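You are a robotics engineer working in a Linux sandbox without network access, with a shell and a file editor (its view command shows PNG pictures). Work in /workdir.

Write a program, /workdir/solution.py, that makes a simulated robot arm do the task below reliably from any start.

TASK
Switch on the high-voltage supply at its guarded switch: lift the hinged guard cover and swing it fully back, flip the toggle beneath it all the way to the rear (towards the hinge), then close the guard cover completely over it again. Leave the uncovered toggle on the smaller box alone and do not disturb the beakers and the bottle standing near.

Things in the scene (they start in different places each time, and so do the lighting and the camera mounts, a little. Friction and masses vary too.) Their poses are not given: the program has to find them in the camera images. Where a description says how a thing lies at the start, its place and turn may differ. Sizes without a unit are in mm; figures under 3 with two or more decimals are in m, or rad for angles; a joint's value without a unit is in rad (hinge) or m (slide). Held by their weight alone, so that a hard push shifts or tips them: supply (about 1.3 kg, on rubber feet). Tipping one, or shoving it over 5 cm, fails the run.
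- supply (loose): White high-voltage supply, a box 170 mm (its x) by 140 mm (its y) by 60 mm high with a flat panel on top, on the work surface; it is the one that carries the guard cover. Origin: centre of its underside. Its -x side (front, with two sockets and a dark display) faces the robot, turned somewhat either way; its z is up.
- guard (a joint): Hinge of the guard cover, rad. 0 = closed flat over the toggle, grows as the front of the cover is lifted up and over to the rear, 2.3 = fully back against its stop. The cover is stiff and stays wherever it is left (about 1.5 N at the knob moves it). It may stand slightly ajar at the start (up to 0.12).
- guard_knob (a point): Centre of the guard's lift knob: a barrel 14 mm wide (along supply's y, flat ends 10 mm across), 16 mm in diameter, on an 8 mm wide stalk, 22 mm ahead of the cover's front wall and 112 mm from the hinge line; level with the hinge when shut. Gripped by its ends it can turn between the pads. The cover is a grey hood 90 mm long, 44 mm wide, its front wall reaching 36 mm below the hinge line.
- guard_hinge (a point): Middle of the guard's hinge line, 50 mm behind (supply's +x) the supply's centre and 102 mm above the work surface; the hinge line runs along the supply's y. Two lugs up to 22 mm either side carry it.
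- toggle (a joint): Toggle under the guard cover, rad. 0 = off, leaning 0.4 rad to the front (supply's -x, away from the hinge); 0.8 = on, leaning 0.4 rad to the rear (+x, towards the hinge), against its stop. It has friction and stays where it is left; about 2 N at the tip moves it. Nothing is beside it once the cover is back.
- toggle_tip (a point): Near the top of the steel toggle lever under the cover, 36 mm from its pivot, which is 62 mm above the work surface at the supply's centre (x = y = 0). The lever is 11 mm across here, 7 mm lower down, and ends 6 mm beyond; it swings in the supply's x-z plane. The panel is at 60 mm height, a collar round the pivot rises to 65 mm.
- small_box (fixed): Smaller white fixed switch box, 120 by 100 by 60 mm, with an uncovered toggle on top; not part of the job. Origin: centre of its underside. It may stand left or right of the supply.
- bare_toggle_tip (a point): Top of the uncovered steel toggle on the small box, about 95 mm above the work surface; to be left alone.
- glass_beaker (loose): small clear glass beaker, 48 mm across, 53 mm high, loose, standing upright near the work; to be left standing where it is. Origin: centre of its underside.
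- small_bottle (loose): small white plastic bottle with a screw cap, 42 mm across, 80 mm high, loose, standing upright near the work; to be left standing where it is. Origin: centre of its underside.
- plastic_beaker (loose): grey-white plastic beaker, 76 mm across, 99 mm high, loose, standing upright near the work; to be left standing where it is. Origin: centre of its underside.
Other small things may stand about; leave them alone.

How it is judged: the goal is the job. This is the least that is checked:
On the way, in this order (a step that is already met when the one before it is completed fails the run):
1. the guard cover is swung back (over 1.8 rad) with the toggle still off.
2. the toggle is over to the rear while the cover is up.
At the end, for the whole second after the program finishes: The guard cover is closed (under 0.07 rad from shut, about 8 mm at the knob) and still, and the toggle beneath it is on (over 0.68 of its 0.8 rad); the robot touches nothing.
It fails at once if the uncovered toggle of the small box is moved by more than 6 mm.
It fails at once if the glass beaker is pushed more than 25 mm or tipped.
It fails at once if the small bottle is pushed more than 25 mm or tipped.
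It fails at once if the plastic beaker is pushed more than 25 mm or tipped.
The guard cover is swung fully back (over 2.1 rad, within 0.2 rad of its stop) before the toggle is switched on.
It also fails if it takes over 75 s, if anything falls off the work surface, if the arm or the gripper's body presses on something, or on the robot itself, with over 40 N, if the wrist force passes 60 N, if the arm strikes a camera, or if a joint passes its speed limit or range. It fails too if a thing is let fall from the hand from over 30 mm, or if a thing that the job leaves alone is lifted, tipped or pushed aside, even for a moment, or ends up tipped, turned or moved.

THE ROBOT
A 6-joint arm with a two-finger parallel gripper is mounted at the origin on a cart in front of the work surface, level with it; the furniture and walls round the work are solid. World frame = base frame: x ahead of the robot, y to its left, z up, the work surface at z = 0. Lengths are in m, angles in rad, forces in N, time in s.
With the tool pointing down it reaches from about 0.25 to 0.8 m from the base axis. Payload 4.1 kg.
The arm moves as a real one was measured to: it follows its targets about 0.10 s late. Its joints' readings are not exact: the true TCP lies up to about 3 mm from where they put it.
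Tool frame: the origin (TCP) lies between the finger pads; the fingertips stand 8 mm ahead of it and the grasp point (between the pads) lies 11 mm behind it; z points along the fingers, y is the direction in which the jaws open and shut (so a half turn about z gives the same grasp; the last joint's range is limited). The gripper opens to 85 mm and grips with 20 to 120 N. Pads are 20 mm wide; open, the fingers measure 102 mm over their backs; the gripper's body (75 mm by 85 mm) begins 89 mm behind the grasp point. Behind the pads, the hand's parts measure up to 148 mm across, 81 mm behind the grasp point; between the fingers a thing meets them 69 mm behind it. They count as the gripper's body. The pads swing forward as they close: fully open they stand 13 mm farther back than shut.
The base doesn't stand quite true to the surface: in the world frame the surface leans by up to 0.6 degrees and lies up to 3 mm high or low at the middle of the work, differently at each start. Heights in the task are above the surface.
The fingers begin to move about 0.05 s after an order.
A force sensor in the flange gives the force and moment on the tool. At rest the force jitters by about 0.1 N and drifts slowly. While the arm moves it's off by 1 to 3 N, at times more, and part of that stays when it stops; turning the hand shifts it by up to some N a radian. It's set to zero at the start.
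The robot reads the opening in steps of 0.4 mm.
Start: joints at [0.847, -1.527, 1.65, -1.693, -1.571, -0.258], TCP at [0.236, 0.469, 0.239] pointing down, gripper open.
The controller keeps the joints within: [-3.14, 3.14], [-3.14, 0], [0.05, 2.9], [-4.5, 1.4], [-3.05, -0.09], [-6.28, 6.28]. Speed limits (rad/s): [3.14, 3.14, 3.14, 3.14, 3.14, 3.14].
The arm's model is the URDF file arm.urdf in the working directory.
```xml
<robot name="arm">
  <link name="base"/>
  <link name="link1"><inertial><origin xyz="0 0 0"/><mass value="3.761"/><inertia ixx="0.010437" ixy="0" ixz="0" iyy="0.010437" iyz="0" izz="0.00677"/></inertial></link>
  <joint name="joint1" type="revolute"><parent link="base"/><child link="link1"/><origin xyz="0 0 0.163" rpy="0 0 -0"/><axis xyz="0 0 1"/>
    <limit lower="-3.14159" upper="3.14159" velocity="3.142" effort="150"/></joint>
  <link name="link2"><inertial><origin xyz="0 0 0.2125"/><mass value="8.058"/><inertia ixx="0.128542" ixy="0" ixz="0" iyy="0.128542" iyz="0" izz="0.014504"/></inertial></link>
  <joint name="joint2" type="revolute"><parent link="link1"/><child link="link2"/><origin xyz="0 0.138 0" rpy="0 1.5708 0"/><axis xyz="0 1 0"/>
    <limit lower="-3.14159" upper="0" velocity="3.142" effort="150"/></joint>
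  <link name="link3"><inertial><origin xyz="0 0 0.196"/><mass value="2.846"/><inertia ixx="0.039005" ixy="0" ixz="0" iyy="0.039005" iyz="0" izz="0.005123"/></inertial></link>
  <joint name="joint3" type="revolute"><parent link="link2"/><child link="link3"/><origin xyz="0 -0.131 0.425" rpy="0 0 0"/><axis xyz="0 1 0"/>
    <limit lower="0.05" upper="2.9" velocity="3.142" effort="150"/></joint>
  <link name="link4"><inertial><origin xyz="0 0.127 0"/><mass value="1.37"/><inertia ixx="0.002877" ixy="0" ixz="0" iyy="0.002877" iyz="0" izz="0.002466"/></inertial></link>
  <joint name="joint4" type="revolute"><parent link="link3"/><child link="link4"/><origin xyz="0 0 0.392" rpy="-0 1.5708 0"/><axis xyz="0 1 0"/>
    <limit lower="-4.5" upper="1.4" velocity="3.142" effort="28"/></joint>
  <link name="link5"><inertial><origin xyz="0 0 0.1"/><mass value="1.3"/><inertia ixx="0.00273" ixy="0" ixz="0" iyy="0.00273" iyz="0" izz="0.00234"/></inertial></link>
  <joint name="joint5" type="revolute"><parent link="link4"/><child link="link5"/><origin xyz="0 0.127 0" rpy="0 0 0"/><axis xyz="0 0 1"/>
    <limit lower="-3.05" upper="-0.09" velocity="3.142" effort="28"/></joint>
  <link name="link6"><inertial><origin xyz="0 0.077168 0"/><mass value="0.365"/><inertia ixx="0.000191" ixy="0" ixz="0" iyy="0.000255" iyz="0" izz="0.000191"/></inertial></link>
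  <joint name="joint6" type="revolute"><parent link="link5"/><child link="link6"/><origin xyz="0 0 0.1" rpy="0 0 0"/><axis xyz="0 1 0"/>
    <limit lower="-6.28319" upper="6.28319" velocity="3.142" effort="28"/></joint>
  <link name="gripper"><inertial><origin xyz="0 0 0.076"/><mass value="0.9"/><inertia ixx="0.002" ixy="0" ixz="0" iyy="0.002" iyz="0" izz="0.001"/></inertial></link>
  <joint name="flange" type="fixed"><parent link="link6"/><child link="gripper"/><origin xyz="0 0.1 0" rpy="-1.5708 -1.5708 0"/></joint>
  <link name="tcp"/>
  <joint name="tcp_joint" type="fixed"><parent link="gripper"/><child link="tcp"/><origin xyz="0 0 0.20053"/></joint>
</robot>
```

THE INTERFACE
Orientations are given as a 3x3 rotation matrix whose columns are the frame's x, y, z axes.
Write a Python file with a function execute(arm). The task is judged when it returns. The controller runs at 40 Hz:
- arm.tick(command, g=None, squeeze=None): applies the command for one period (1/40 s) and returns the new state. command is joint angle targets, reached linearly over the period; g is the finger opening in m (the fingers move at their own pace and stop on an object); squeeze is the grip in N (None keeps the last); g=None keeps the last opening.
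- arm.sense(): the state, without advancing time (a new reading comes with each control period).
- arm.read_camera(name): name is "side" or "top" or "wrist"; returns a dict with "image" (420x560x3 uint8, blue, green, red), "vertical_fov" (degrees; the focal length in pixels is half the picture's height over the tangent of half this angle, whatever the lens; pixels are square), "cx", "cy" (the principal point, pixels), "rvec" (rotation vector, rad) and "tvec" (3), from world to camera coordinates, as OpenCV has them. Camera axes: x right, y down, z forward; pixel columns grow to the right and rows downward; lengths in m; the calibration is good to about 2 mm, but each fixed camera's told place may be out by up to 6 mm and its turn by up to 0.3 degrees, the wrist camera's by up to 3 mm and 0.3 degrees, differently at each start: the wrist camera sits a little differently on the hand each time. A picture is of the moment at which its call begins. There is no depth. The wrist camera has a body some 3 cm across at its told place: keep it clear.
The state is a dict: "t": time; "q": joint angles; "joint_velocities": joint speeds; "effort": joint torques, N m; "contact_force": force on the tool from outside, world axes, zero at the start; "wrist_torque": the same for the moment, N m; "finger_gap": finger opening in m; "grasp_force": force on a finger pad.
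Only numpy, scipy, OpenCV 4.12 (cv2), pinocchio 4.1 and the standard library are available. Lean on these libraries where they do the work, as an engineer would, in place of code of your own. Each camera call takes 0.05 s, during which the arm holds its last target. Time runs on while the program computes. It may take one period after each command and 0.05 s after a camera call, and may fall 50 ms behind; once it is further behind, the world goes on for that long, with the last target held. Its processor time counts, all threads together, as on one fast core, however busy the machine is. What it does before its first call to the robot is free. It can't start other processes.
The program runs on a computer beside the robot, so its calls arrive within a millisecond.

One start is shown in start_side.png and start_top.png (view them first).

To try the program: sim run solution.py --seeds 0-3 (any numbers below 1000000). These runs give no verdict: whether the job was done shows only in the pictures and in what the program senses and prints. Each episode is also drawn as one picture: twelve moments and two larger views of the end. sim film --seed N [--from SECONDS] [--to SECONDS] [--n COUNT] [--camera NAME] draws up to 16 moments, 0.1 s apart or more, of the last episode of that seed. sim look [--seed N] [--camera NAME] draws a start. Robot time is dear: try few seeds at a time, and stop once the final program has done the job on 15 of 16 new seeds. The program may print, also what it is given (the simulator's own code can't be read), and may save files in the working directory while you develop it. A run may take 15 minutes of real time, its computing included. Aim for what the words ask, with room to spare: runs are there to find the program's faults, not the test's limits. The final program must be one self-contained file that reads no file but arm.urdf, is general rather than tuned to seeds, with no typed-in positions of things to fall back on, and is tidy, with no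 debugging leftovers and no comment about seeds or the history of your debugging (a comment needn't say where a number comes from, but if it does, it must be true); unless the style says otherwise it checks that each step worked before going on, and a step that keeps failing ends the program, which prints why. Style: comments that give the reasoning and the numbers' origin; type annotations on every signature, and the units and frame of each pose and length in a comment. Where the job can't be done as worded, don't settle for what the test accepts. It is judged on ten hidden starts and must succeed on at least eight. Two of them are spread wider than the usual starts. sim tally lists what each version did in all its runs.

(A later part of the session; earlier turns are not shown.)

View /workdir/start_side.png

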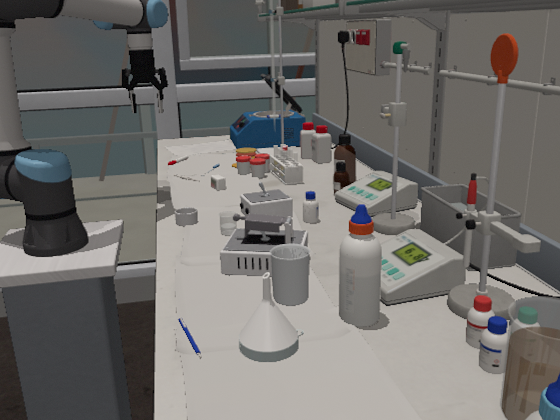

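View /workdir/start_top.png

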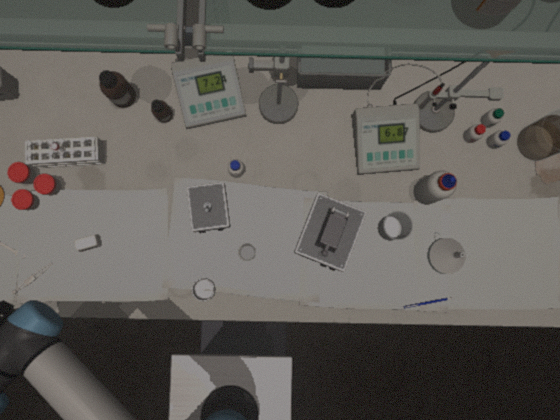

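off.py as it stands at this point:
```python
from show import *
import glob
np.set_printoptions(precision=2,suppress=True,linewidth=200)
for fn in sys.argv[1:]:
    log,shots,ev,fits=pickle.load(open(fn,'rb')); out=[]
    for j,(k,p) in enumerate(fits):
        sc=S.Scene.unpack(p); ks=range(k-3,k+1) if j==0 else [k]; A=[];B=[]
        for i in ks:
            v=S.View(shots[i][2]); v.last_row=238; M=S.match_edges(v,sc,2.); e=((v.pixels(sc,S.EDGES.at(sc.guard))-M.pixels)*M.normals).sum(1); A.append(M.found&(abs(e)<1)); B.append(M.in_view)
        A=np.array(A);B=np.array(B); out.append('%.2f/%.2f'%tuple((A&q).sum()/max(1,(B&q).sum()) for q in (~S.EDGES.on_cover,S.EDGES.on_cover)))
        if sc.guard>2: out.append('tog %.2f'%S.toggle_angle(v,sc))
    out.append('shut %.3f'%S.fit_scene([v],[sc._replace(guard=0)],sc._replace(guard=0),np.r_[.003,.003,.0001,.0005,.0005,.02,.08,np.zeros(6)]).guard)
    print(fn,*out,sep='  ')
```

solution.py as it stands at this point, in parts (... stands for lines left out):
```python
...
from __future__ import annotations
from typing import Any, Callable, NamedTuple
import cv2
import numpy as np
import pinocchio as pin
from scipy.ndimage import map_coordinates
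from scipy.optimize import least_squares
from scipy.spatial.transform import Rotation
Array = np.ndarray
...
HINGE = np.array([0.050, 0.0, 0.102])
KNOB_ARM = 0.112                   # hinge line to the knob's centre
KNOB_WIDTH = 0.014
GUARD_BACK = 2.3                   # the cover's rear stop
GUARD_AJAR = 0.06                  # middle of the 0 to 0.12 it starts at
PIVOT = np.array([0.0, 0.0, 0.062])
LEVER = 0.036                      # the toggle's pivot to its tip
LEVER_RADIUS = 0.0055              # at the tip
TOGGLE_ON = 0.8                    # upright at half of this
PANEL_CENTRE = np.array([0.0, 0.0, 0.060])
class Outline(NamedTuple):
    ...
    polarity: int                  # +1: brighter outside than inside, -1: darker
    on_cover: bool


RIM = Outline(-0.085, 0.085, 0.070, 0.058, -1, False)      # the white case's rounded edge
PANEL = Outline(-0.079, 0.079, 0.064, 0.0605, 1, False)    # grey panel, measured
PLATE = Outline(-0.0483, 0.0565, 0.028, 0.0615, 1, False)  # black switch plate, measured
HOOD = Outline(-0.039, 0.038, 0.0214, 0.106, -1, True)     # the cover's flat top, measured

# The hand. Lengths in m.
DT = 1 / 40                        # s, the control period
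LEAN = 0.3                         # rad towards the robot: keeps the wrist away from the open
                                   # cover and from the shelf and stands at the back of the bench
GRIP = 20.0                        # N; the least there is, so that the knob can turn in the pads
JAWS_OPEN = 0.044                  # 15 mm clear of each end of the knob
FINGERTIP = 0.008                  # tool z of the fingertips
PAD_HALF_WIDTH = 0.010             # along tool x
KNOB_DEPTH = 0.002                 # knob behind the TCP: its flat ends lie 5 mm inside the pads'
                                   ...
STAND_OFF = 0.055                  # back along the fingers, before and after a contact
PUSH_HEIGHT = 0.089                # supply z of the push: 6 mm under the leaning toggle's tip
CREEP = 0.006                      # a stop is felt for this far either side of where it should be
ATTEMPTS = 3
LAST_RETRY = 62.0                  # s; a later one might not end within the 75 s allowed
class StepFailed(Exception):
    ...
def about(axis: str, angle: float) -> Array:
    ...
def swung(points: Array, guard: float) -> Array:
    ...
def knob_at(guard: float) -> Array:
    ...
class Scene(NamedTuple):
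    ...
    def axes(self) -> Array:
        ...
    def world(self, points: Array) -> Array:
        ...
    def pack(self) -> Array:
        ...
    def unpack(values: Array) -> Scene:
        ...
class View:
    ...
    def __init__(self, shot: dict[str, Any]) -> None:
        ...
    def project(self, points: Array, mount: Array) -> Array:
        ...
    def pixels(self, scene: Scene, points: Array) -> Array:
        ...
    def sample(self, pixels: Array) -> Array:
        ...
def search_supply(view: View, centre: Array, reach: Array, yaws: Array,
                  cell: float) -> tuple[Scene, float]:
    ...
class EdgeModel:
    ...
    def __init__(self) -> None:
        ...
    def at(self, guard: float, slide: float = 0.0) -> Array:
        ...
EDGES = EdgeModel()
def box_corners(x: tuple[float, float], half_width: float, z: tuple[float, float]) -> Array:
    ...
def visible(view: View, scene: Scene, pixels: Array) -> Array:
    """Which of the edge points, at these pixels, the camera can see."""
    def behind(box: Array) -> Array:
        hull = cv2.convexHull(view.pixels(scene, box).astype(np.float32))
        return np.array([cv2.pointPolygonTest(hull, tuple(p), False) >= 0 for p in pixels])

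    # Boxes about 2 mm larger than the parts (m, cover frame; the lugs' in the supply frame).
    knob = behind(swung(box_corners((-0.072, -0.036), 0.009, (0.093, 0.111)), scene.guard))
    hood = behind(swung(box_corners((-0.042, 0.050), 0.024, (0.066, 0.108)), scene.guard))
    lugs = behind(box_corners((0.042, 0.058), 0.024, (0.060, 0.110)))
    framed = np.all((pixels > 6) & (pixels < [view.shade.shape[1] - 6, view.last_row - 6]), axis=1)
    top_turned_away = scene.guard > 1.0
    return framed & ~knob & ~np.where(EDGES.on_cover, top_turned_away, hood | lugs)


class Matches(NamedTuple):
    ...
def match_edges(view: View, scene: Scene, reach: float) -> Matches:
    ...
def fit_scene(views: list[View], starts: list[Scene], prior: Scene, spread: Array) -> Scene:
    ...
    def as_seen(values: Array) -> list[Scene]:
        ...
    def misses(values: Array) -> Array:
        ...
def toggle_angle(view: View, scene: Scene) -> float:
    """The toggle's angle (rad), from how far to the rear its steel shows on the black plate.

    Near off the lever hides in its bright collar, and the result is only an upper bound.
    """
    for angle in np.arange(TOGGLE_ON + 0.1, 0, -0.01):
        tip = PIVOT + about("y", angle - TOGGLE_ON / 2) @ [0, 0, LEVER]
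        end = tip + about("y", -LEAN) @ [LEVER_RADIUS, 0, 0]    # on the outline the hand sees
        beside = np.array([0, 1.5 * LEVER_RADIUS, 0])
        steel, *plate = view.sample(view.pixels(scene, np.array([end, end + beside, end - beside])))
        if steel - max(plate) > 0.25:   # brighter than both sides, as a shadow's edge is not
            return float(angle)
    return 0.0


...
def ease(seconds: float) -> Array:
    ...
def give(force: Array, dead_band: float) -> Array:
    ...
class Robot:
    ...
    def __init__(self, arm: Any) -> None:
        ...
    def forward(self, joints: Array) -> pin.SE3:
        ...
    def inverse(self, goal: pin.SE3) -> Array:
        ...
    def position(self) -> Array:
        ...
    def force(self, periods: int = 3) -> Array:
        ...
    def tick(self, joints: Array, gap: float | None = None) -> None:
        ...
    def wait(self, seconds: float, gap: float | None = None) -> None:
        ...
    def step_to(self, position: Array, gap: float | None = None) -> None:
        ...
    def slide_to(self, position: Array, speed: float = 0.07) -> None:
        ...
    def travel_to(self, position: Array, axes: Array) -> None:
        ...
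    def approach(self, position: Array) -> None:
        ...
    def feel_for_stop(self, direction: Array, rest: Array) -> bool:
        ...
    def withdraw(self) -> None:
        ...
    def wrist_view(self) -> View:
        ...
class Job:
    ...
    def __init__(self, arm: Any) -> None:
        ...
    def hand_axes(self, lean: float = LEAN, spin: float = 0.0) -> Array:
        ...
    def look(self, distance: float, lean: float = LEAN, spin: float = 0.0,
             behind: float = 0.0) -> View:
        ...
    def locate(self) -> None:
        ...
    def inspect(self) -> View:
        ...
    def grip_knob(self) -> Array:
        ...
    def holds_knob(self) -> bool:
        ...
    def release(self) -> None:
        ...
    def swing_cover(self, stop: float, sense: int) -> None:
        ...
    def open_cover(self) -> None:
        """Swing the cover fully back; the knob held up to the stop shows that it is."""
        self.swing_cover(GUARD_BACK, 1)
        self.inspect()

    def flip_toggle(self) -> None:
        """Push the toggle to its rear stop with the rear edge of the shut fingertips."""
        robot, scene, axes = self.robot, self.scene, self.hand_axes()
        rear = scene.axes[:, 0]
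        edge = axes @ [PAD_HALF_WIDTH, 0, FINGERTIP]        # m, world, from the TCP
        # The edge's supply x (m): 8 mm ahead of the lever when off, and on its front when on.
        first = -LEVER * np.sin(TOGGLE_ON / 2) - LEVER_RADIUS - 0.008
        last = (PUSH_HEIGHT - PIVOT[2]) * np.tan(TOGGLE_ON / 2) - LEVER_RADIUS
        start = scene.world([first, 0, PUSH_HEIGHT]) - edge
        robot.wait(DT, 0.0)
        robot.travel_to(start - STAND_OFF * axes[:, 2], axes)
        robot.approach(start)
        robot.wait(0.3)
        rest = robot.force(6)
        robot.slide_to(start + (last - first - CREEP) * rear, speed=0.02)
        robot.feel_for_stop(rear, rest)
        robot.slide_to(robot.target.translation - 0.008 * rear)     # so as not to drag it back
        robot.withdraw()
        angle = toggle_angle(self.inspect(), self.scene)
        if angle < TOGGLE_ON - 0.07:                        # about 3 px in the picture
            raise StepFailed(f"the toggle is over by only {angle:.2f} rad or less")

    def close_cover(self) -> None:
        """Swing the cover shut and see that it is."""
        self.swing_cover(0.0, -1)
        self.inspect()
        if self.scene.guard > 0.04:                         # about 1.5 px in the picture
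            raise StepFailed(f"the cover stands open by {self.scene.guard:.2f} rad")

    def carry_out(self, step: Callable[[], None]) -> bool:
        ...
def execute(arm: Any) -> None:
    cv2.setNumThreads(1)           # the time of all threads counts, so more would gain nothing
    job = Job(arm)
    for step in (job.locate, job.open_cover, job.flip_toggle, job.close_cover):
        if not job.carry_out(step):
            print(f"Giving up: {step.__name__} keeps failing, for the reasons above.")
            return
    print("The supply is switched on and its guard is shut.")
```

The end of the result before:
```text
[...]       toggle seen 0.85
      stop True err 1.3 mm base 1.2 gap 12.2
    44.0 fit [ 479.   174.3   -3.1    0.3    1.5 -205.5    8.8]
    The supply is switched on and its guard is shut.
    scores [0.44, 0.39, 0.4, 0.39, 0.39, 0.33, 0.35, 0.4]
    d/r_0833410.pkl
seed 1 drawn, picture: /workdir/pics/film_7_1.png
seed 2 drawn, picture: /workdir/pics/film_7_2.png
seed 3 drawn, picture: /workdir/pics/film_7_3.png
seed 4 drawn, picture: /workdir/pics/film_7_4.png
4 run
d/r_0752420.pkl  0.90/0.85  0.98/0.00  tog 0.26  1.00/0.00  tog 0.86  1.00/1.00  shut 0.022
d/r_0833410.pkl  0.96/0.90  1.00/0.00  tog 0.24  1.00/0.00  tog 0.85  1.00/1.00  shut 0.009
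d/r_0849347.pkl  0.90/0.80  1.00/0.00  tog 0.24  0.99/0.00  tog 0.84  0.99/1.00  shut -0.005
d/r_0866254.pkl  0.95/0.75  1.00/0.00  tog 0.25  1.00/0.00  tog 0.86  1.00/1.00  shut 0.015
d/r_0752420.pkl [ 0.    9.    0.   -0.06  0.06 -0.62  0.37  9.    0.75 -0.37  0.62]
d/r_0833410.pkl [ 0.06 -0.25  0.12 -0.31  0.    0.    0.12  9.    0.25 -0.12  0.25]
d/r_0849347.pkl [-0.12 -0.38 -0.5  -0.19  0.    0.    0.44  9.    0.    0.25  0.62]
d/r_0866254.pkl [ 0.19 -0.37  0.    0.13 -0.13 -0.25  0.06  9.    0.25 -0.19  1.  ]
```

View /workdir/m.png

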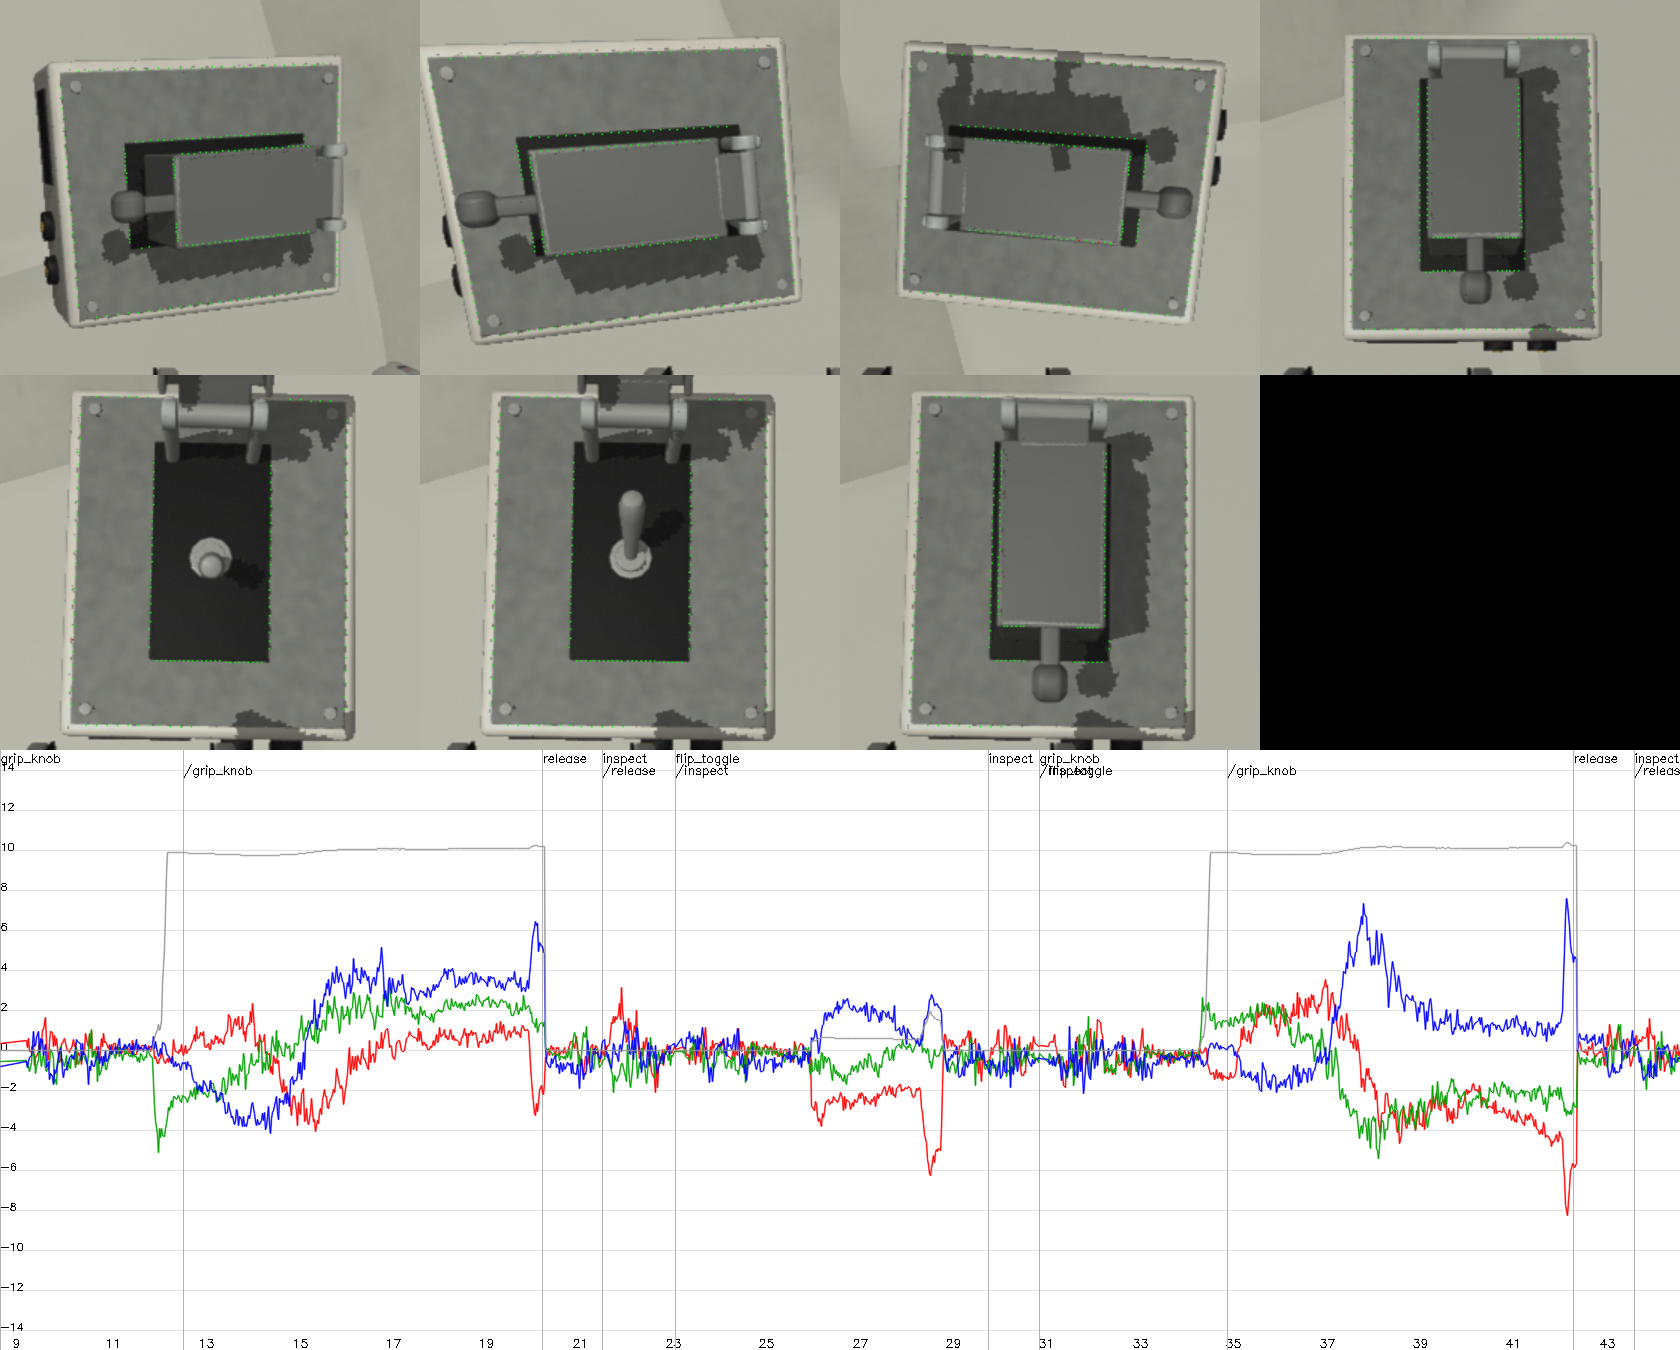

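```bash
cd /workdir; python3 - <<'E'
s=open('solution.py').read()
def rep(a,b):
    global s
    assert s.count(a)==1,a; s=s.replace(a,b)
rep("0.038, 0.0214,","0.038, 0.0217,")
rep('''        end = tip + about("y", -LEAN) @ [LEVER_RADIUS, 0, 0]    # on the outline the hand sees
''','''        # Its round end as the leaning hand sees it: 6 mm beyond the tip, and 1 mm of blur.
        end = tip + about("y", -LEAN) @ [0.007, 0, 0]
''')
rep('''        self.swing_cover(GUARD_BACK, 1)
        self.inspect()
''','''        self.swing_cover(GUARD_BACK, 1)
        self.inspect()
        print("The cover is back against its stop.")
''')
rep('''rad or less")
''','''rad or less")
        print(f"The toggle is on, seen at {angle:.2f} rad.")
''')
rep('''{self.scene.guard:.2f} rad")
''','''{self.scene.guard:.2f} rad")
        print(f"The cover is shut against its stop, seen at {self.scene.guard:.2f} rad.")
''')
rep('''    print("The supply is switched on and its guard is shut.")
''','')
open('solution.py','w').write(s)
E
python3 off.py d/r_*
cat > fault.py <<'E'
G={}; exec(open('dev.py').read(),G)
def hook(S,w):
    J=S.Job; hk=J.holds_knob; n={'slip':0,'f':0}
    def h(self):
        if not n['slip'] and self.scene.guard>.8: n['slip']=1; return False
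        return hk(self)
    J.holds_knob=h
    ff=S.Robot.feel_for_stop
    def f(self,d,r):
        n['f']+=1
        if n['f'] in (2,4): self.wait(.2); return True
        return ff(self,d,r)
    S.Robot.feel_for_stop=f
def execute(arm): G['execute'](arm,hook)
E
sim run fault.py --seeds 6-6;  python3 show.py $(ls -t d/r_*|head -1)
```

View /workdir/m.png

```text
d/r_0752420.pkl  0.90/0.93  0.98/0.00  tog 0.21  1.00/0.00  tog 0.80  1.00/1.00  shut 0.008
d/r_0833410.pkl  0.96/0.78  1.00/0.00  tog 0.20  1.00/0.00  tog 0.79  1.00/1.00  shut -0.005
d/r_0849347.pkl  0.90/0.74  1.00/0.00  tog 0.20  0.99/0.00  tog 0.79  0.99/1.00  shut -0.013
d/r_0866254.pkl  0.95/0.71  1.00/0.00  tog 0.21  1.00/0.00  tog 0.80  1.00/1.00  shut 0.006
seed 6: ran (20.15 s, 1.8 s of it while the program computed)
  peaks (forces smoothed over 0.04 s; joint_speed as a share of its limit): {'wrist_N': 5.22, 'joint_speed': 0.7}
  printed:
    9.4 fit [414.9 245.1   0.1   4.9   4.   11.9  14.3  -2.1  -4.9  10.7   3.    0.4  -2.1]
    open_cover, attempt 1: the knob slipped out at 0.81 rad
    open_cover, attempt 2: the cover's edges do not match the wrist pictures
    open_cover, attempt 3: the cover's edges do not match the wrist pictures
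    Giving up: open_cover keeps failing, for the reasons above.
    scores [0.5, 0.51, 0.49, 0.39, 0.56, 0.33, 0.33]
    d/r_1128557.pkl
seed 6 drawn, picture: /workdir/pics/film_8_6.png
1 run
```

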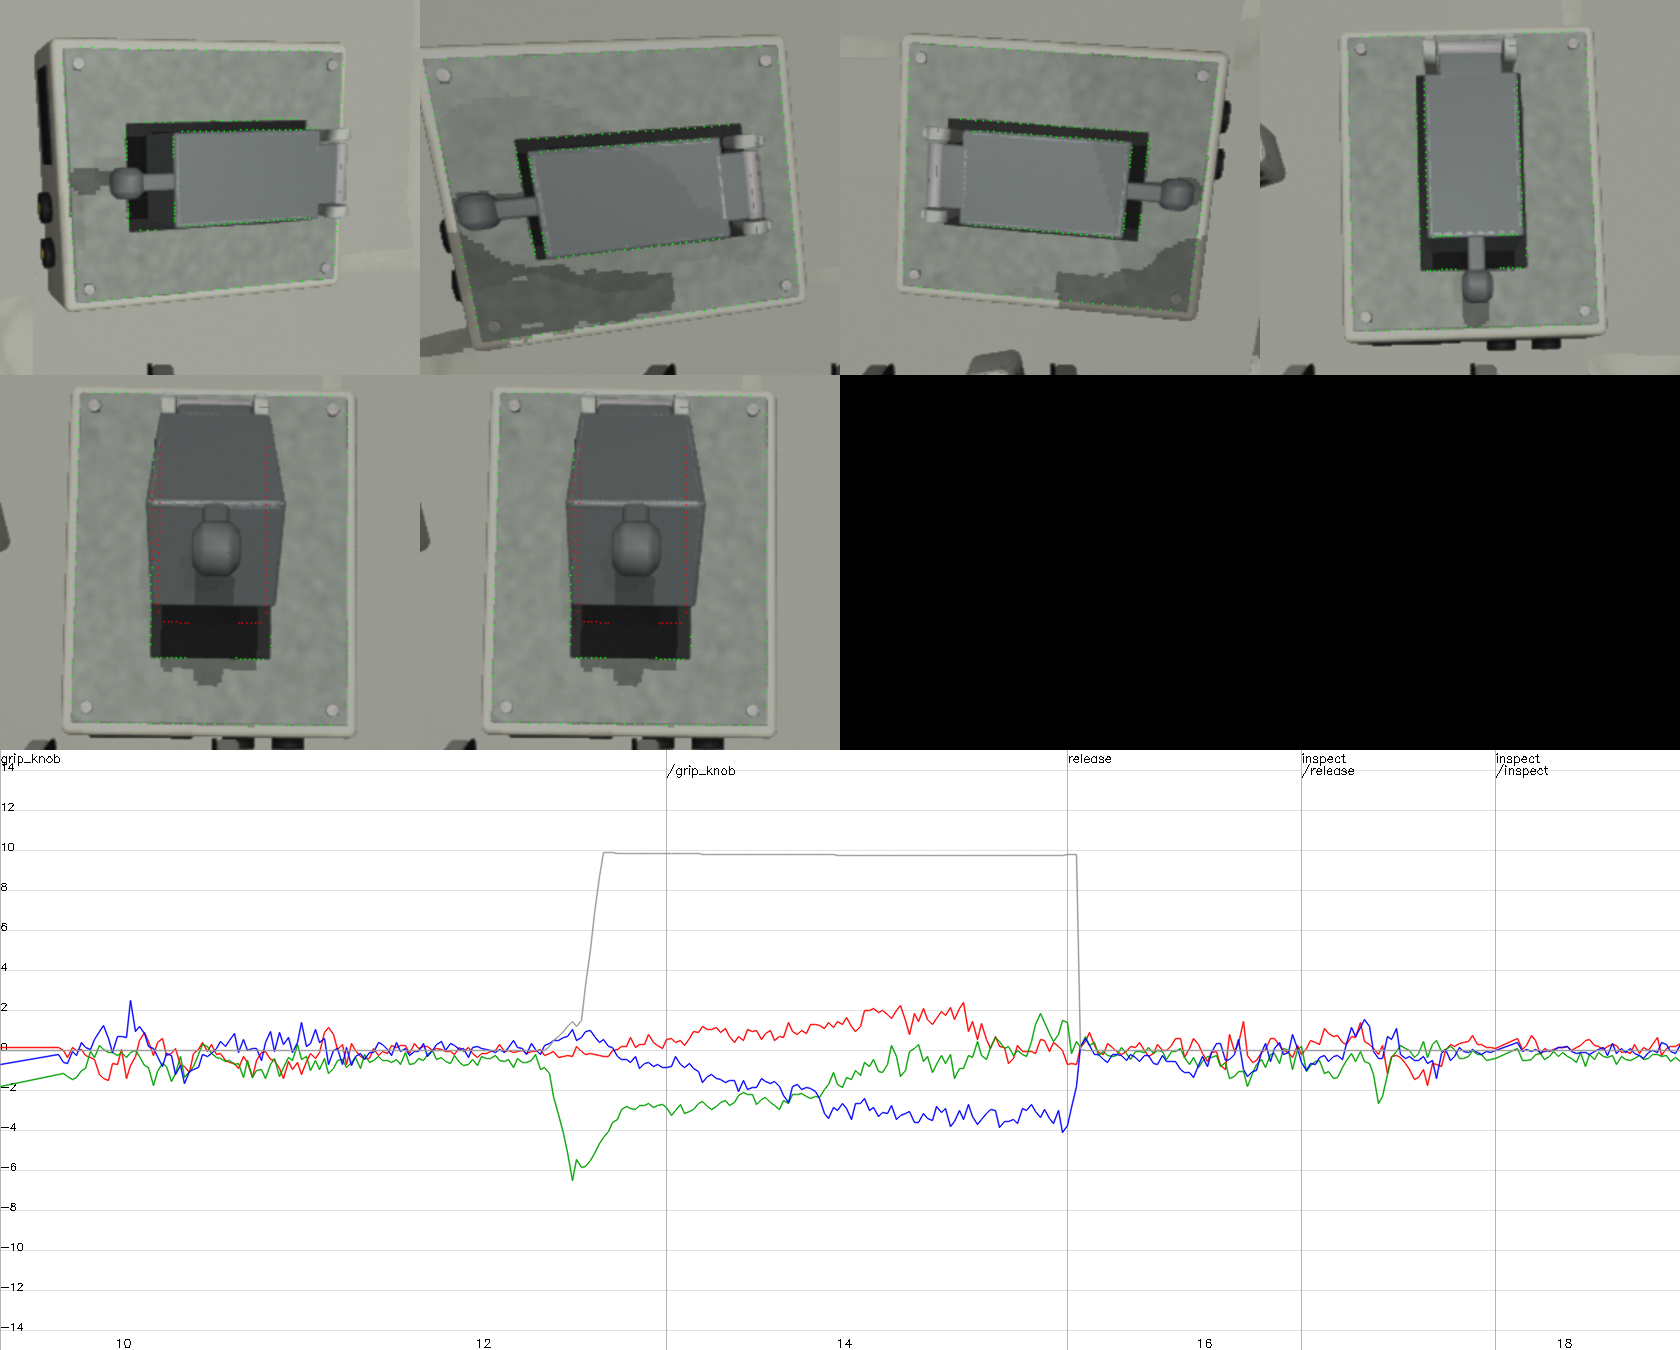

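```bash
cd /workdir; python3 - <<'E'
s=open('solution.py').read()
a='''    top_turned_away = scene.guard > 1.0
    return framed & ~knob & ~np.where(EDGES.on_cover, top_turned_away, hood | lugs)
'''
b='''    # The hood's outline is clear only against the black plate, that is when nearly shut.
    # Higher up, its angle is simply the one at which the hand left it.
    raised = scene.guard > 0.2
    return framed & ~knob & ~np.where(EDGES.on_cover, raised, hood | lugs)
'''
assert a in s or b in s
open('solution.py','w').write(s.replace(a,b))
E
sim run fault.py --seeds 6-6;  python3 show.py $(ls -t d/r_*|head -1)
```

View /workdir/m.png

```bash
cd /workdir; sed -n '255,560p' solution.py; awk 'length>100' solution.py
```

```text
seed 6: ran (67.75 s, 2.38 s of it while the program computed)
  peaks (forces smoothed over 0.04 s; joint_speed as a share of its limit): {'wrist_N': 9.75, 'joint_speed': 0.7}
  printed:
    9.4 fit [414.9 245.1   0.1   5.    3.7  11.9  14.1  -2.1  -4.8  10.7   3.    0.4  -2.2]
    open_cover, attempt 1: the knob slipped out at 0.81 rad
    17.9 fit [414.6 245.    0.1   5.    3.8   8.9 808.2]
      stop True err 3.9 mm base 2.0 gap 12.2
    30.5 fit [ 414.6  245.     0.1    5.     3.8   10.7 2300. ]
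    The cover is back against its stop.
    36.5 fit [ 414.6  245.     0.     5.1    3.9   10.5 2300. ]
      toggle seen 0.53
    flip_toggle, attempt 1: the toggle is over by only 0.53 rad or less
    37.6 fit [ 414.6  245.     0.     5.1    3.9   10.8 2300. ]
      stop True err 1.7 mm base -0.6 gap -0.0
    45.6 fit [ 414.6  245.     0.     5.1    4.    10.7 2300. ]
      toggle seen 0.80
    The toggle is on, seen at 0.80 rad.
    57.3 fit [414.6 245.    0.    5.1   4.   10.1  66.3]
    close_cover, attempt 1: the cover stands open by 0.07 rad
    58.4 fit [414.6 245.1   0.    5.1   4.1  10.3  65.5]
      stop True err -0.1 mm base 0.6 gap 12.2
    66.3 fit [414.5 245.1   0.    5.1   4.2   9.6   2.7]
    The cover is shut against its stop, seen at 0.00 rad.
    scores [0.5, 0.51, 0.49, 0.39, 0.56, 0.34, 0.38, 0.37, 0.38, 0.37, 0.51, 0.52, 0.52]
    d/r_1128557.pkl
seed 6 drawn, picture: /workdir/pics/film_9_6.png
1 run
```

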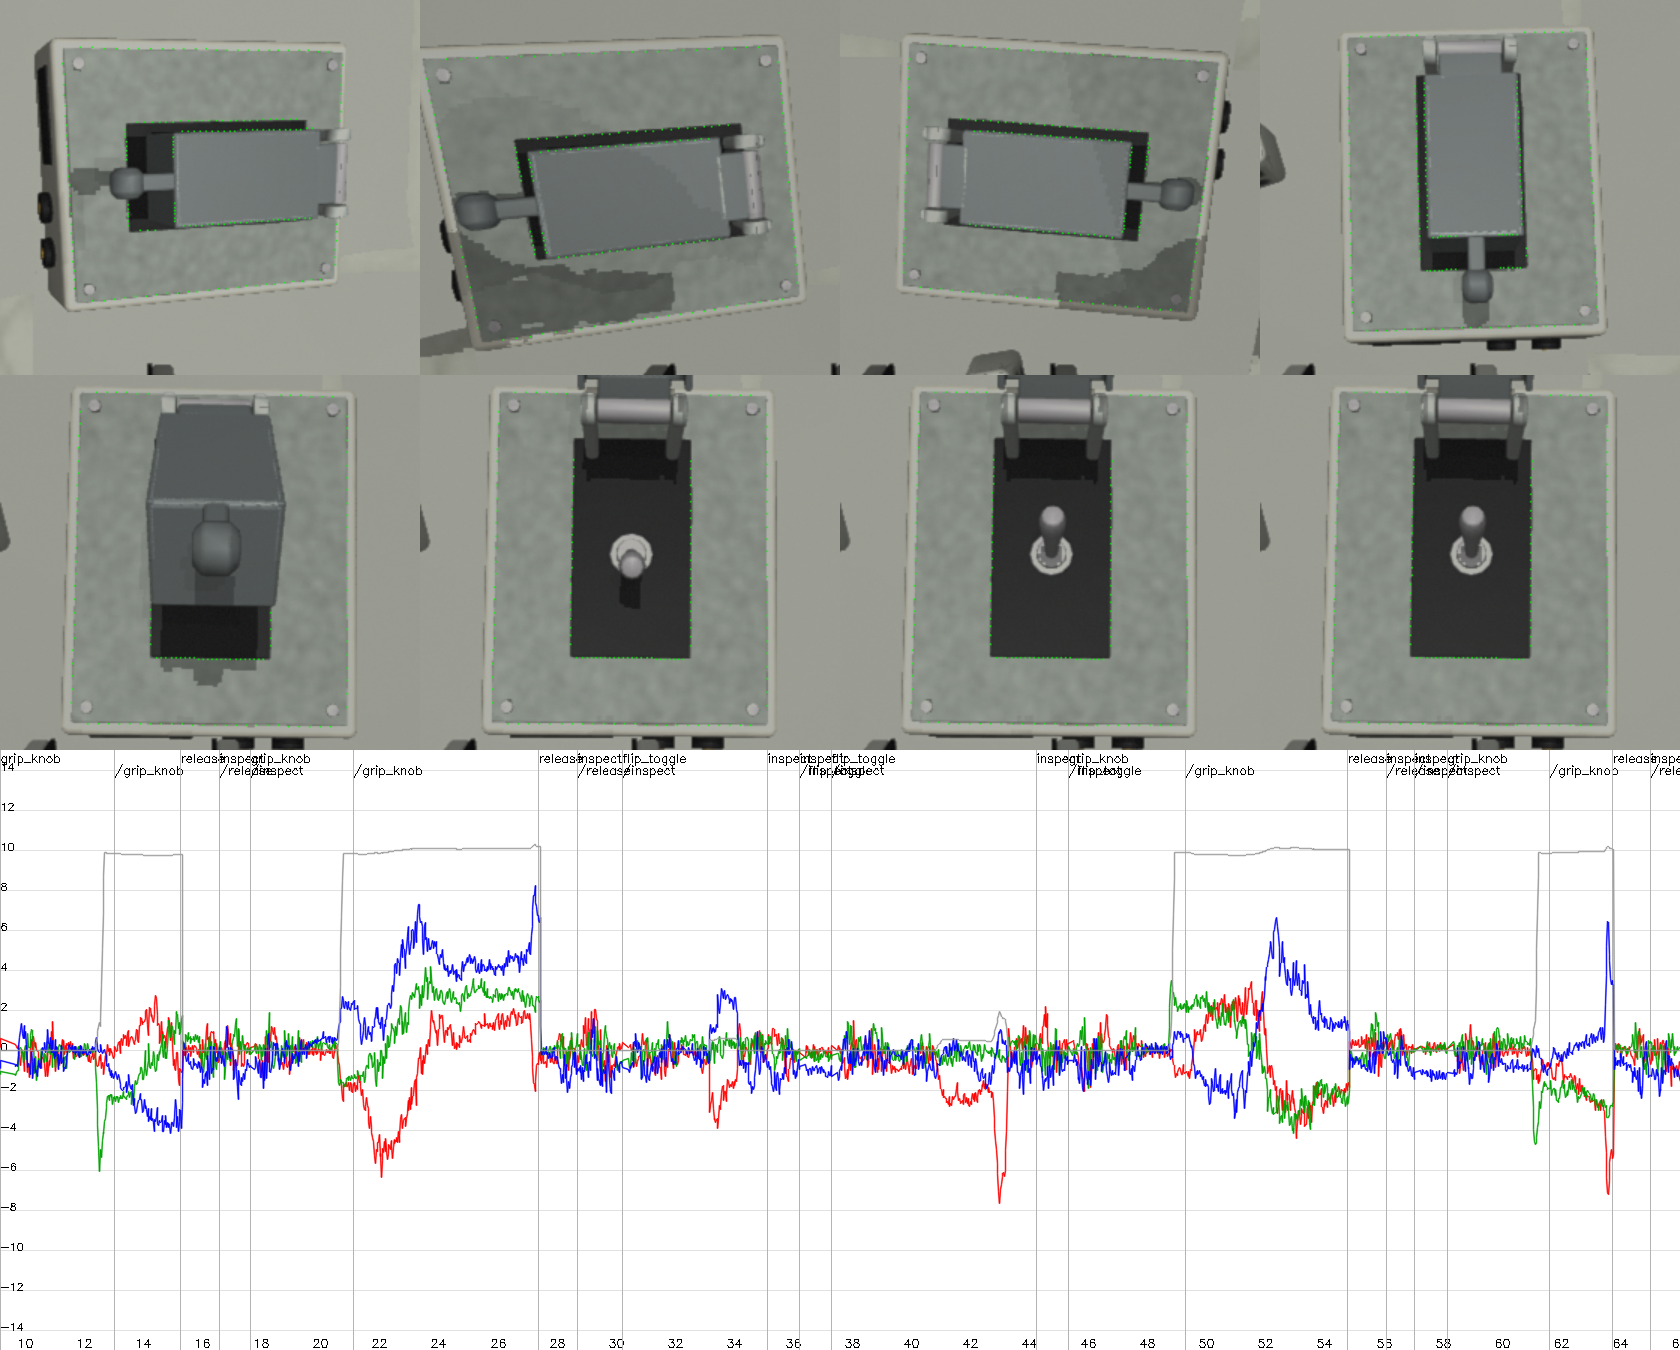

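```text
    # Plain brightness here: the logarithm would draw each edge towards its dark side.
    profiles = np.mean([np.exp(view.sample(lines + k * along[:, None])) for k in range(-2, 3)], 0)
    # Glints and seams under 3 px wide are not steps: take them out.
    profiles = cv2.morphologyEx(profiles, cv2.MORPH_OPEN, np.ones((1, 25)))
    profiles = cv2.GaussianBlur(profiles, (33, 1), 5) / profiles.mean(axis=1, keepdims=True)
    rise = (np.gradient(profiles, 0.125, axis=1) * EDGES.polarity[:, None])[:, 16:-16]
    best = rise.argmax(axis=1)
    in_view = visible(view, scene, pixels)
    clear = (rise.max(axis=1) > 0.02) & (best > 0) & (best < rise.shape[1] - 1)
    return Matches(in_view, in_view & clear, lines[np.arange(len(best)), best + 16], outward)


def fit_scene(views: list[View], starts: list[Scene], prior: Scene, spread: Array) -> Scene:
    """Fit the edge model to the views, beginning in each from its own start.

    spread is the doubt in the prior, in the order and units of Scene.pack().
    """
    def as_seen(values: Array) -> list[Scene]:
        # The joints' errors differ from pose to pose, so each view may shift by some 0.3 mm.
        scene = Scene.unpack(prior.pack() + values[:13] * spread)
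        return [scene._replace(origin=scene.origin + 0.0003 * shift)
                for shift in values[13:].reshape(-1, 3)]

    def misses(values: Array) -> Array:
        return np.array([np.sum((view.pixels(seen, EDGES.at(seen.guard)) - match.pixels)
                                * match.normals, axis=1)
                         for view, seen, match in zip(views, as_seen(values), matches)])

    values = np.zeros(13 + 3 * len(views))
    for reach, cap in ((6.0, 6.0), (4.0, 1.0), (2.0, 0.6)):         # px
        matches = [match_edges(view, start, reach) for view, start in zip(views, starts)]
        found = np.array([match.found for match in matches])
        # The arctangent caps the pull of false edges, such as shadows', but not the prior's.
        values = least_squares(lambda v: np.r_[cap * np.arctan(misses(v)[found] / cap), v],
                               values, max_nfev=12).x
        starts = as_seen(values)

    in_view = np.array([match.in_view for match in matches])
    agree = found & (np.abs(misses(values)) < 1.0)
    for name, part in (("panel", ~EDGES.on_cover), ("cover", EDGES.on_cover)):
        if np.sum(agree & part) < 0.4 * np.sum(in_view & part):
            raise StepFailed(f"the {name}'s edges do not match the wrist pictures")
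    return Scene.unpack(prior.pack() + values[:13] * spread)


def toggle_angle(view: View, scene: Scene) -> float:
    """The toggle's angle (rad), from how far to the rear its steel shows on the black plate.

    Near off the lever hides in its bright collar, and the result is only an upper bound.
    """
    for angle in np.arange(TOGGLE_ON + 0.1, 0, -0.01):
        tip = PIVOT + about("y", angle - TOGGLE_ON / 2) @ [0, 0, LEVER]
        # Its round end as the leaning hand sees it: 6 mm beyond the tip, and 1 mm of blur.
        end = tip + about("y", -LEAN) @ [0.007, 0, 0]
        beside = np.array([0, 1.5 * LEVER_RADIUS, 0])
        steel, *plate = view.sample(view.pixels(scene, np.array([end, end + beside, end - beside])))
        if steel - max(plate) > 0.25:   # brighter than both sides, as a shadow's edge is not
            return float(angle)
    return 0.0


# ---------------------------------------------------------------------- motion

def ease(seconds: float) -> Array:
    """Minimum-jerk progress from 0 to 1, one value for each control period."""
    share = np.linspace(0, 1, int(np.ceil(seconds / DT)) + 1)[1:]
    return share ** 3 * (10 - 15 * share + 6 * share ** 2)


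def give(force: Array, dead_band: float) -> Array:
    """How far (m) to yield in one period to each force (N) beyond the dead band (N).

    Against the 11 N/mm measured at the shut stop, 0.5 mm/s for each newton settles
    in about 0.2 s: slow enough to be stable with the arm's 0.1 s lag.
    """
    return 0.0005 * DT * (force - np.clip(force, -dead_band, dead_band))


class Robot:
    """Cartesian control of the arm. Positions (m) and axes are the tool's, in the world."""

    def __init__(self, arm: Any) -> None:
        self.model = pin.buildModelFromUrdf("arm.urdf")
        self.data = self.model.createData()
        self.frame = self.model.getFrameId("tcp")
        self.arm = arm
        self.state = arm.sense()
        self.command = np.array(self.state["q"], float)
        self.target = self.forward(self.command)
        self.forces = [np.array(self.state["contact_force"])]

    def forward(self, joints: Array) -> pin.SE3:
        pin.framesForwardKinematics(self.model, self.data, np.asarray(joints))
        return self.data.oMf[self.frame].copy()

    def inverse(self, goal: pin.SE3) -> Array:
        """Joint angles (rad) for a tool pose, by Newton's method from the last command."""
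        joints = self.command.copy()
        for _ in range(60):
            to_go = self.forward(joints).actInv(goal)
            error = np.r_[to_go.translation, pin.log3(to_go.rotation)]
            if np.linalg.norm(error) < 1e-6:
                if np.all((joints > self.model.lowerPositionLimit + 0.03)
                          & (joints < self.model.upperPositionLimit - 0.03)):
                    return joints
                break
            step = np.linalg.solve(
                pin.computeFrameJacobian(self.model, self.data, joints, self.frame), error)
            joints = joints + step * min(1.0, 0.3 / np.abs(step).max())
        raise StepFailed(f"the arm cannot reach {np.round(goal.translation, 3)}")

    @property
    def position(self) -> Array:
        """Where the TCP is by the joints' readings (m, world)."""
        return self.forward(self.state["q"]).translation

    def force(self, periods: int = 3) -> Array:
        """Force on the tool (N, world), averaged over the last periods."""
        return np.mean(self.forces[-periods:], axis=0)

    def tick(self, joints: Array, gap: float | None = None) -> None:
        self.command = joints
        self.state = self.arm.tick(joints, g=gap, squeeze=GRIP)
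        self.forces.append(np.array(self.state["contact_force"]))

    def wait(self, seconds: float, gap: float | None = None) -> None:
        for _ in range(round(seconds / DT)):
            self.tick(self.command, gap)

    def step_to(self, position: Array, gap: float | None = None) -> None:
        """Command a nearby position for one period, with the tool's axes as they are."""
        self.target = pin.SE3(self.target.rotation, np.array(position))
        self.tick(self.inverse(self.target), gap)

    def slide_to(self, position: Array, speed: float = 0.07) -> None:
        """Move in a straight line at a mean speed (m/s), with the tool's axes as they are."""
        start = self.target.translation.copy()
        for share in ease(max(0.3, np.linalg.norm(position - start) / speed)):
            self.step_to(start + share * (position - start))

    def travel_to(self, position: Array, axes: Array) -> None:
        """Move through free space, in joint space. The peak speed is 1.9 times the mean,
        so a mean of 1.2 rad/s uses under three quarters of the joints' limit."""
        goal = pin.SE3(axes, position)
        start, end = self.command, self.inverse(goal)
        distance = np.linalg.norm(position - self.target.translation)
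        for share in ease(max(0.6, np.abs(end - start).max() / 1.2, 0.5 + distance / 0.3)):
            self.tick(start + share * (end - start))
        self.target = goal

    def approach(self, position: Array) -> None:
        """Slide to a position that should be free; go back if something is in the way."""
        start, rest = self.target.translation.copy(), self.force()
        for share in ease(1.0):
            self.step_to(start + share * (position - start))
            if np.linalg.norm(self.force() - rest) > 10.0:  # N, thrice the error in motion
                self.slide_to(start)
                raise StepFailed("the fingers met something on the way in")

    def feel_for_stop(self, direction: Array, rest: Array) -> bool:
        """Creep along direction (world) until a stop is felt, and say whether one was.

        rest is the force reading (N, world) of the free hand.
        """
        start = self.target.translation.copy()
        # A stop is 3 N more than the friction, which is up to about 2 N unless more is felt.
        limit = max((rest - self.force(8)) @ direction, 2.0) + 3.0
        # At 4 mm/s the arm's lag carries it only 0.4 mm too far.
        for travel in np.arange(0, 2 * CREEP, 0.004 * DT):
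            self.step_to(start + travel * direction)
            if (rest - self.force(2)) @ direction > limit:
                self.step_to(start + (travel - 0.0004) * direction)
                self.wait(0.15)
                return True
        return False

    def withdraw(self) -> None:
        """Draw back along the fingers."""
        self.slide_to(self.target.translation - STAND_OFF * self.target.rotation[:, 2])

    def wrist_view(self) -> View:
        """A wrist picture once the arm has caught up with its target."""
        self.wait(0.3)
        view = View(self.arm.read_camera("wrist"))
        tips = self.forward(self.state["q"]).act(np.array([PAD_HALF_WIDTH, 0, FINGERTIP]))
        view.last_row = view.project(tips, np.zeros(6))[1]
        return view


# --------------------------------------------------------------------- the job

class Job:
    """The steps of the task. Each may be run again after it has raised StepFailed."""

    def __init__(self, arm: Any) -> None:
        self.robot = Robot(arm)
        self.scene: Scene
        view = View(arm.read_camera("wrist"))
        # The wrist camera's place (m, tool frame).
        self.eye = self.robot.target.actInv(-view.rotation.T @ view.shift)

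    def hand_axes(self, lean: float = LEAN, spin: float = 0.0) -> Array:
        """Tool axes (world): down, jaws along the hinge line, then leant and spun (rad)."""
        return self.scene.axes @ about("y", -lean) @ about("z", spin) @ about("x", np.pi)

    def look(self, distance: float, lean: float = LEAN, spin: float = 0.0,
             behind: float = 0.0) -> View:
        """Picture the panel from distance (m), aiming behind (m, supply x) its centre.

        A sight line all but parallel to the fingers puts it in the upper half of the
        picture, which they leave free.
        """
        axes = self.hand_axes(lean, spin)
        sight = self.eye + distance * np.array([-0.05, 0, 1])       # m, tool frame
        self.robot.travel_to(self.scene.world(PANEL_CENTRE + [behind, 0, 0]) - axes @ sight, axes)
        return self.robot.wrist_view()

    def locate(self) -> None:
        """Find the supply's pose and the cover's angle."""
        shots = [self.robot.arm.read_camera("top") for _ in range(3)]   # averaged against noise
        top = View({**shots[0], "image": np.mean([shot["image"] for shot in shots], axis=0)})
        # All the bench that the arm can work on (world x 0.28 to 0.76 m, y within 0.45 m),
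        # and any yaw that leaves the supply's front towards the robot.
        self.scene, score = search_supply(top, np.array([0.52, 0.0]), np.array([0.24, 0.45]),
                                          np.arange(-1.2, 1.21, 0.04), 0.0025)
        if score < 0.2:
            raise StepFailed("the top camera does not show the supply")
        self.robot.wait(DT, JAWS_OPEN)
        views, starts = [], []
        # Two views apart along the supply separate its yaw from the camera's roll, one turned
        # right round separates its place from the camera's offset, and the last is taken as
        # the hand will work. At 0.37 m the whole panel fits above the fingers.
        for lean, spin, behind in ((LEAN, 1.5, -0.04), (LEAN, 1.5, 0.10), (0.1, -1.5, 0.0),
                                   (LEAN, 0.0, 0.0)):
            views.append(self.look(0.37, lean, spin, behind))
            self.scene, _ = search_supply(views[-1], self.scene.origin[:2], np.full(2, 0.025),
                                          self.scene.turn[2] + np.arange(-0.06, 0.061, 0.01), 0.001)
            starts.append(self.scene)
        # Doubts: about the task's bounds on the surface, the cover and the camera's mount.
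        spread = Scene(np.array([0.01, 0.01, 0.004]), np.array([0.006, 0.006, 0.05]), 0.08,
                       np.repeat([0.004, 0.002], 3)).pack()
        self.scene = fit_scene(views, starts, self.scene, spread)

    def inspect(self) -> View:
        """Look again, and take in any small shift of the supply or the cover."""
        self.robot.wait(DT, JAWS_OPEN)
        view = self.look(0.33)
        start, _ = search_supply(view, self.scene.origin[:2], np.full(2, 0.02),
                                 self.scene.turn[2] + np.arange(-0.06, 0.061, 0.01), 0.001)
        # It can only have slid or turned on the surface; the camera's error is known by now.
        spread = Scene(np.array([0.003, 0.003, 0.0001]), np.array([0.0005, 0.0005, 0.02]), 0.08,
                       np.zeros(6)).pack()
        self.scene = fit_scene([view], [start._replace(guard=self.scene.guard)], self.scene, spread)
        return view

    def grip_knob(self) -> Array:
        """Take the knob by its ends; return the force reading (N, world) of the free hand."""
        robot, axes = self.robot, self.hand_axes()
        grip = self.scene.world(knob_at(self.scene.guard)) + KNOB_DEPTH * axes[:, 2]
        robot.wait(DT, JAWS_OPEN)
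        robot.travel_to(grip - STAND_OFF * axes[:, 2], axes)
        robot.approach(grip)
        near = KNOB_WIDTH + 0.010
        robot.wait(0.4, near)
        rest = robot.force(6)
        # Close slowly and give way to whichever pad touches first, so as not to shove the supply.
        for gap in np.linspace(near, KNOB_WIDTH - 0.004, 36):
            side_force = (robot.force() - rest) @ axes[:, 1]
            robot.step_to(robot.target.translation + give(side_force, 0.7) * axes[:, 1], gap)
        robot.wait(0.3, 0.0)
        if not self.holds_knob():
            gap = robot.state["finger_gap"]
            self.release()
            raise StepFailed(f"the fingers closed to {1000 * gap:.1f} mm, not on the knob")
        return rest

    def holds_knob(self) -> bool:
        """Whether the opening fits the knob rather than its stalk, the cover or thin air.

        Gripping, it was measured to read 2 mm under the width of what is held.
        """
        return abs(self.robot.state["finger_gap"] + 0.002 - KNOB_WIDTH) < 0.003

    def release(self) -> None:
        self.robot.wait(0.5, JAWS_OPEN)
        self.robot.withdraw()

    def swing_cover(self, stop: float, sense: int) -> None:
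        """Lead the cover to its stop at angle stop (rad): sense is +1 to open, -1 to shut.

        The hand does not turn (the knob turns in the pads), so the force sensor keeps its
        zero and a grip that is off centre only shifts the TCP's arc.
        """
        robot, scene = self.robot, self.scene
        rest = self.grip_knob()
        offset = robot.target.translation - scene.world(knob_at(scene.guard))   # m, world
        sweep = max(sense * (stop - scene.guard) - CREEP / KNOB_ARM, 0.0)       # rad
        try:
            # A mean of 0.45 rad/s (5 cm/s) leaves the hand time to yield to errors in the arc.
            for angle in scene.guard + sense * sweep * ease(0.3 + sweep / 0.45):
                cover = scene.axes @ about("y", angle)      # x to the hinge, z the way it opens
                load = (robot.force() - rest) @ cover       # N, cover frame
                offset += cover[:, :2] @ give(load[:2], 2.0)    # 2 N: the sensor's error in motion
                robot.step_to(scene.world(knob_at(angle)) + offset)
                self.scene = scene._replace(guard=float(angle))
                if not self.holds_knob():
```

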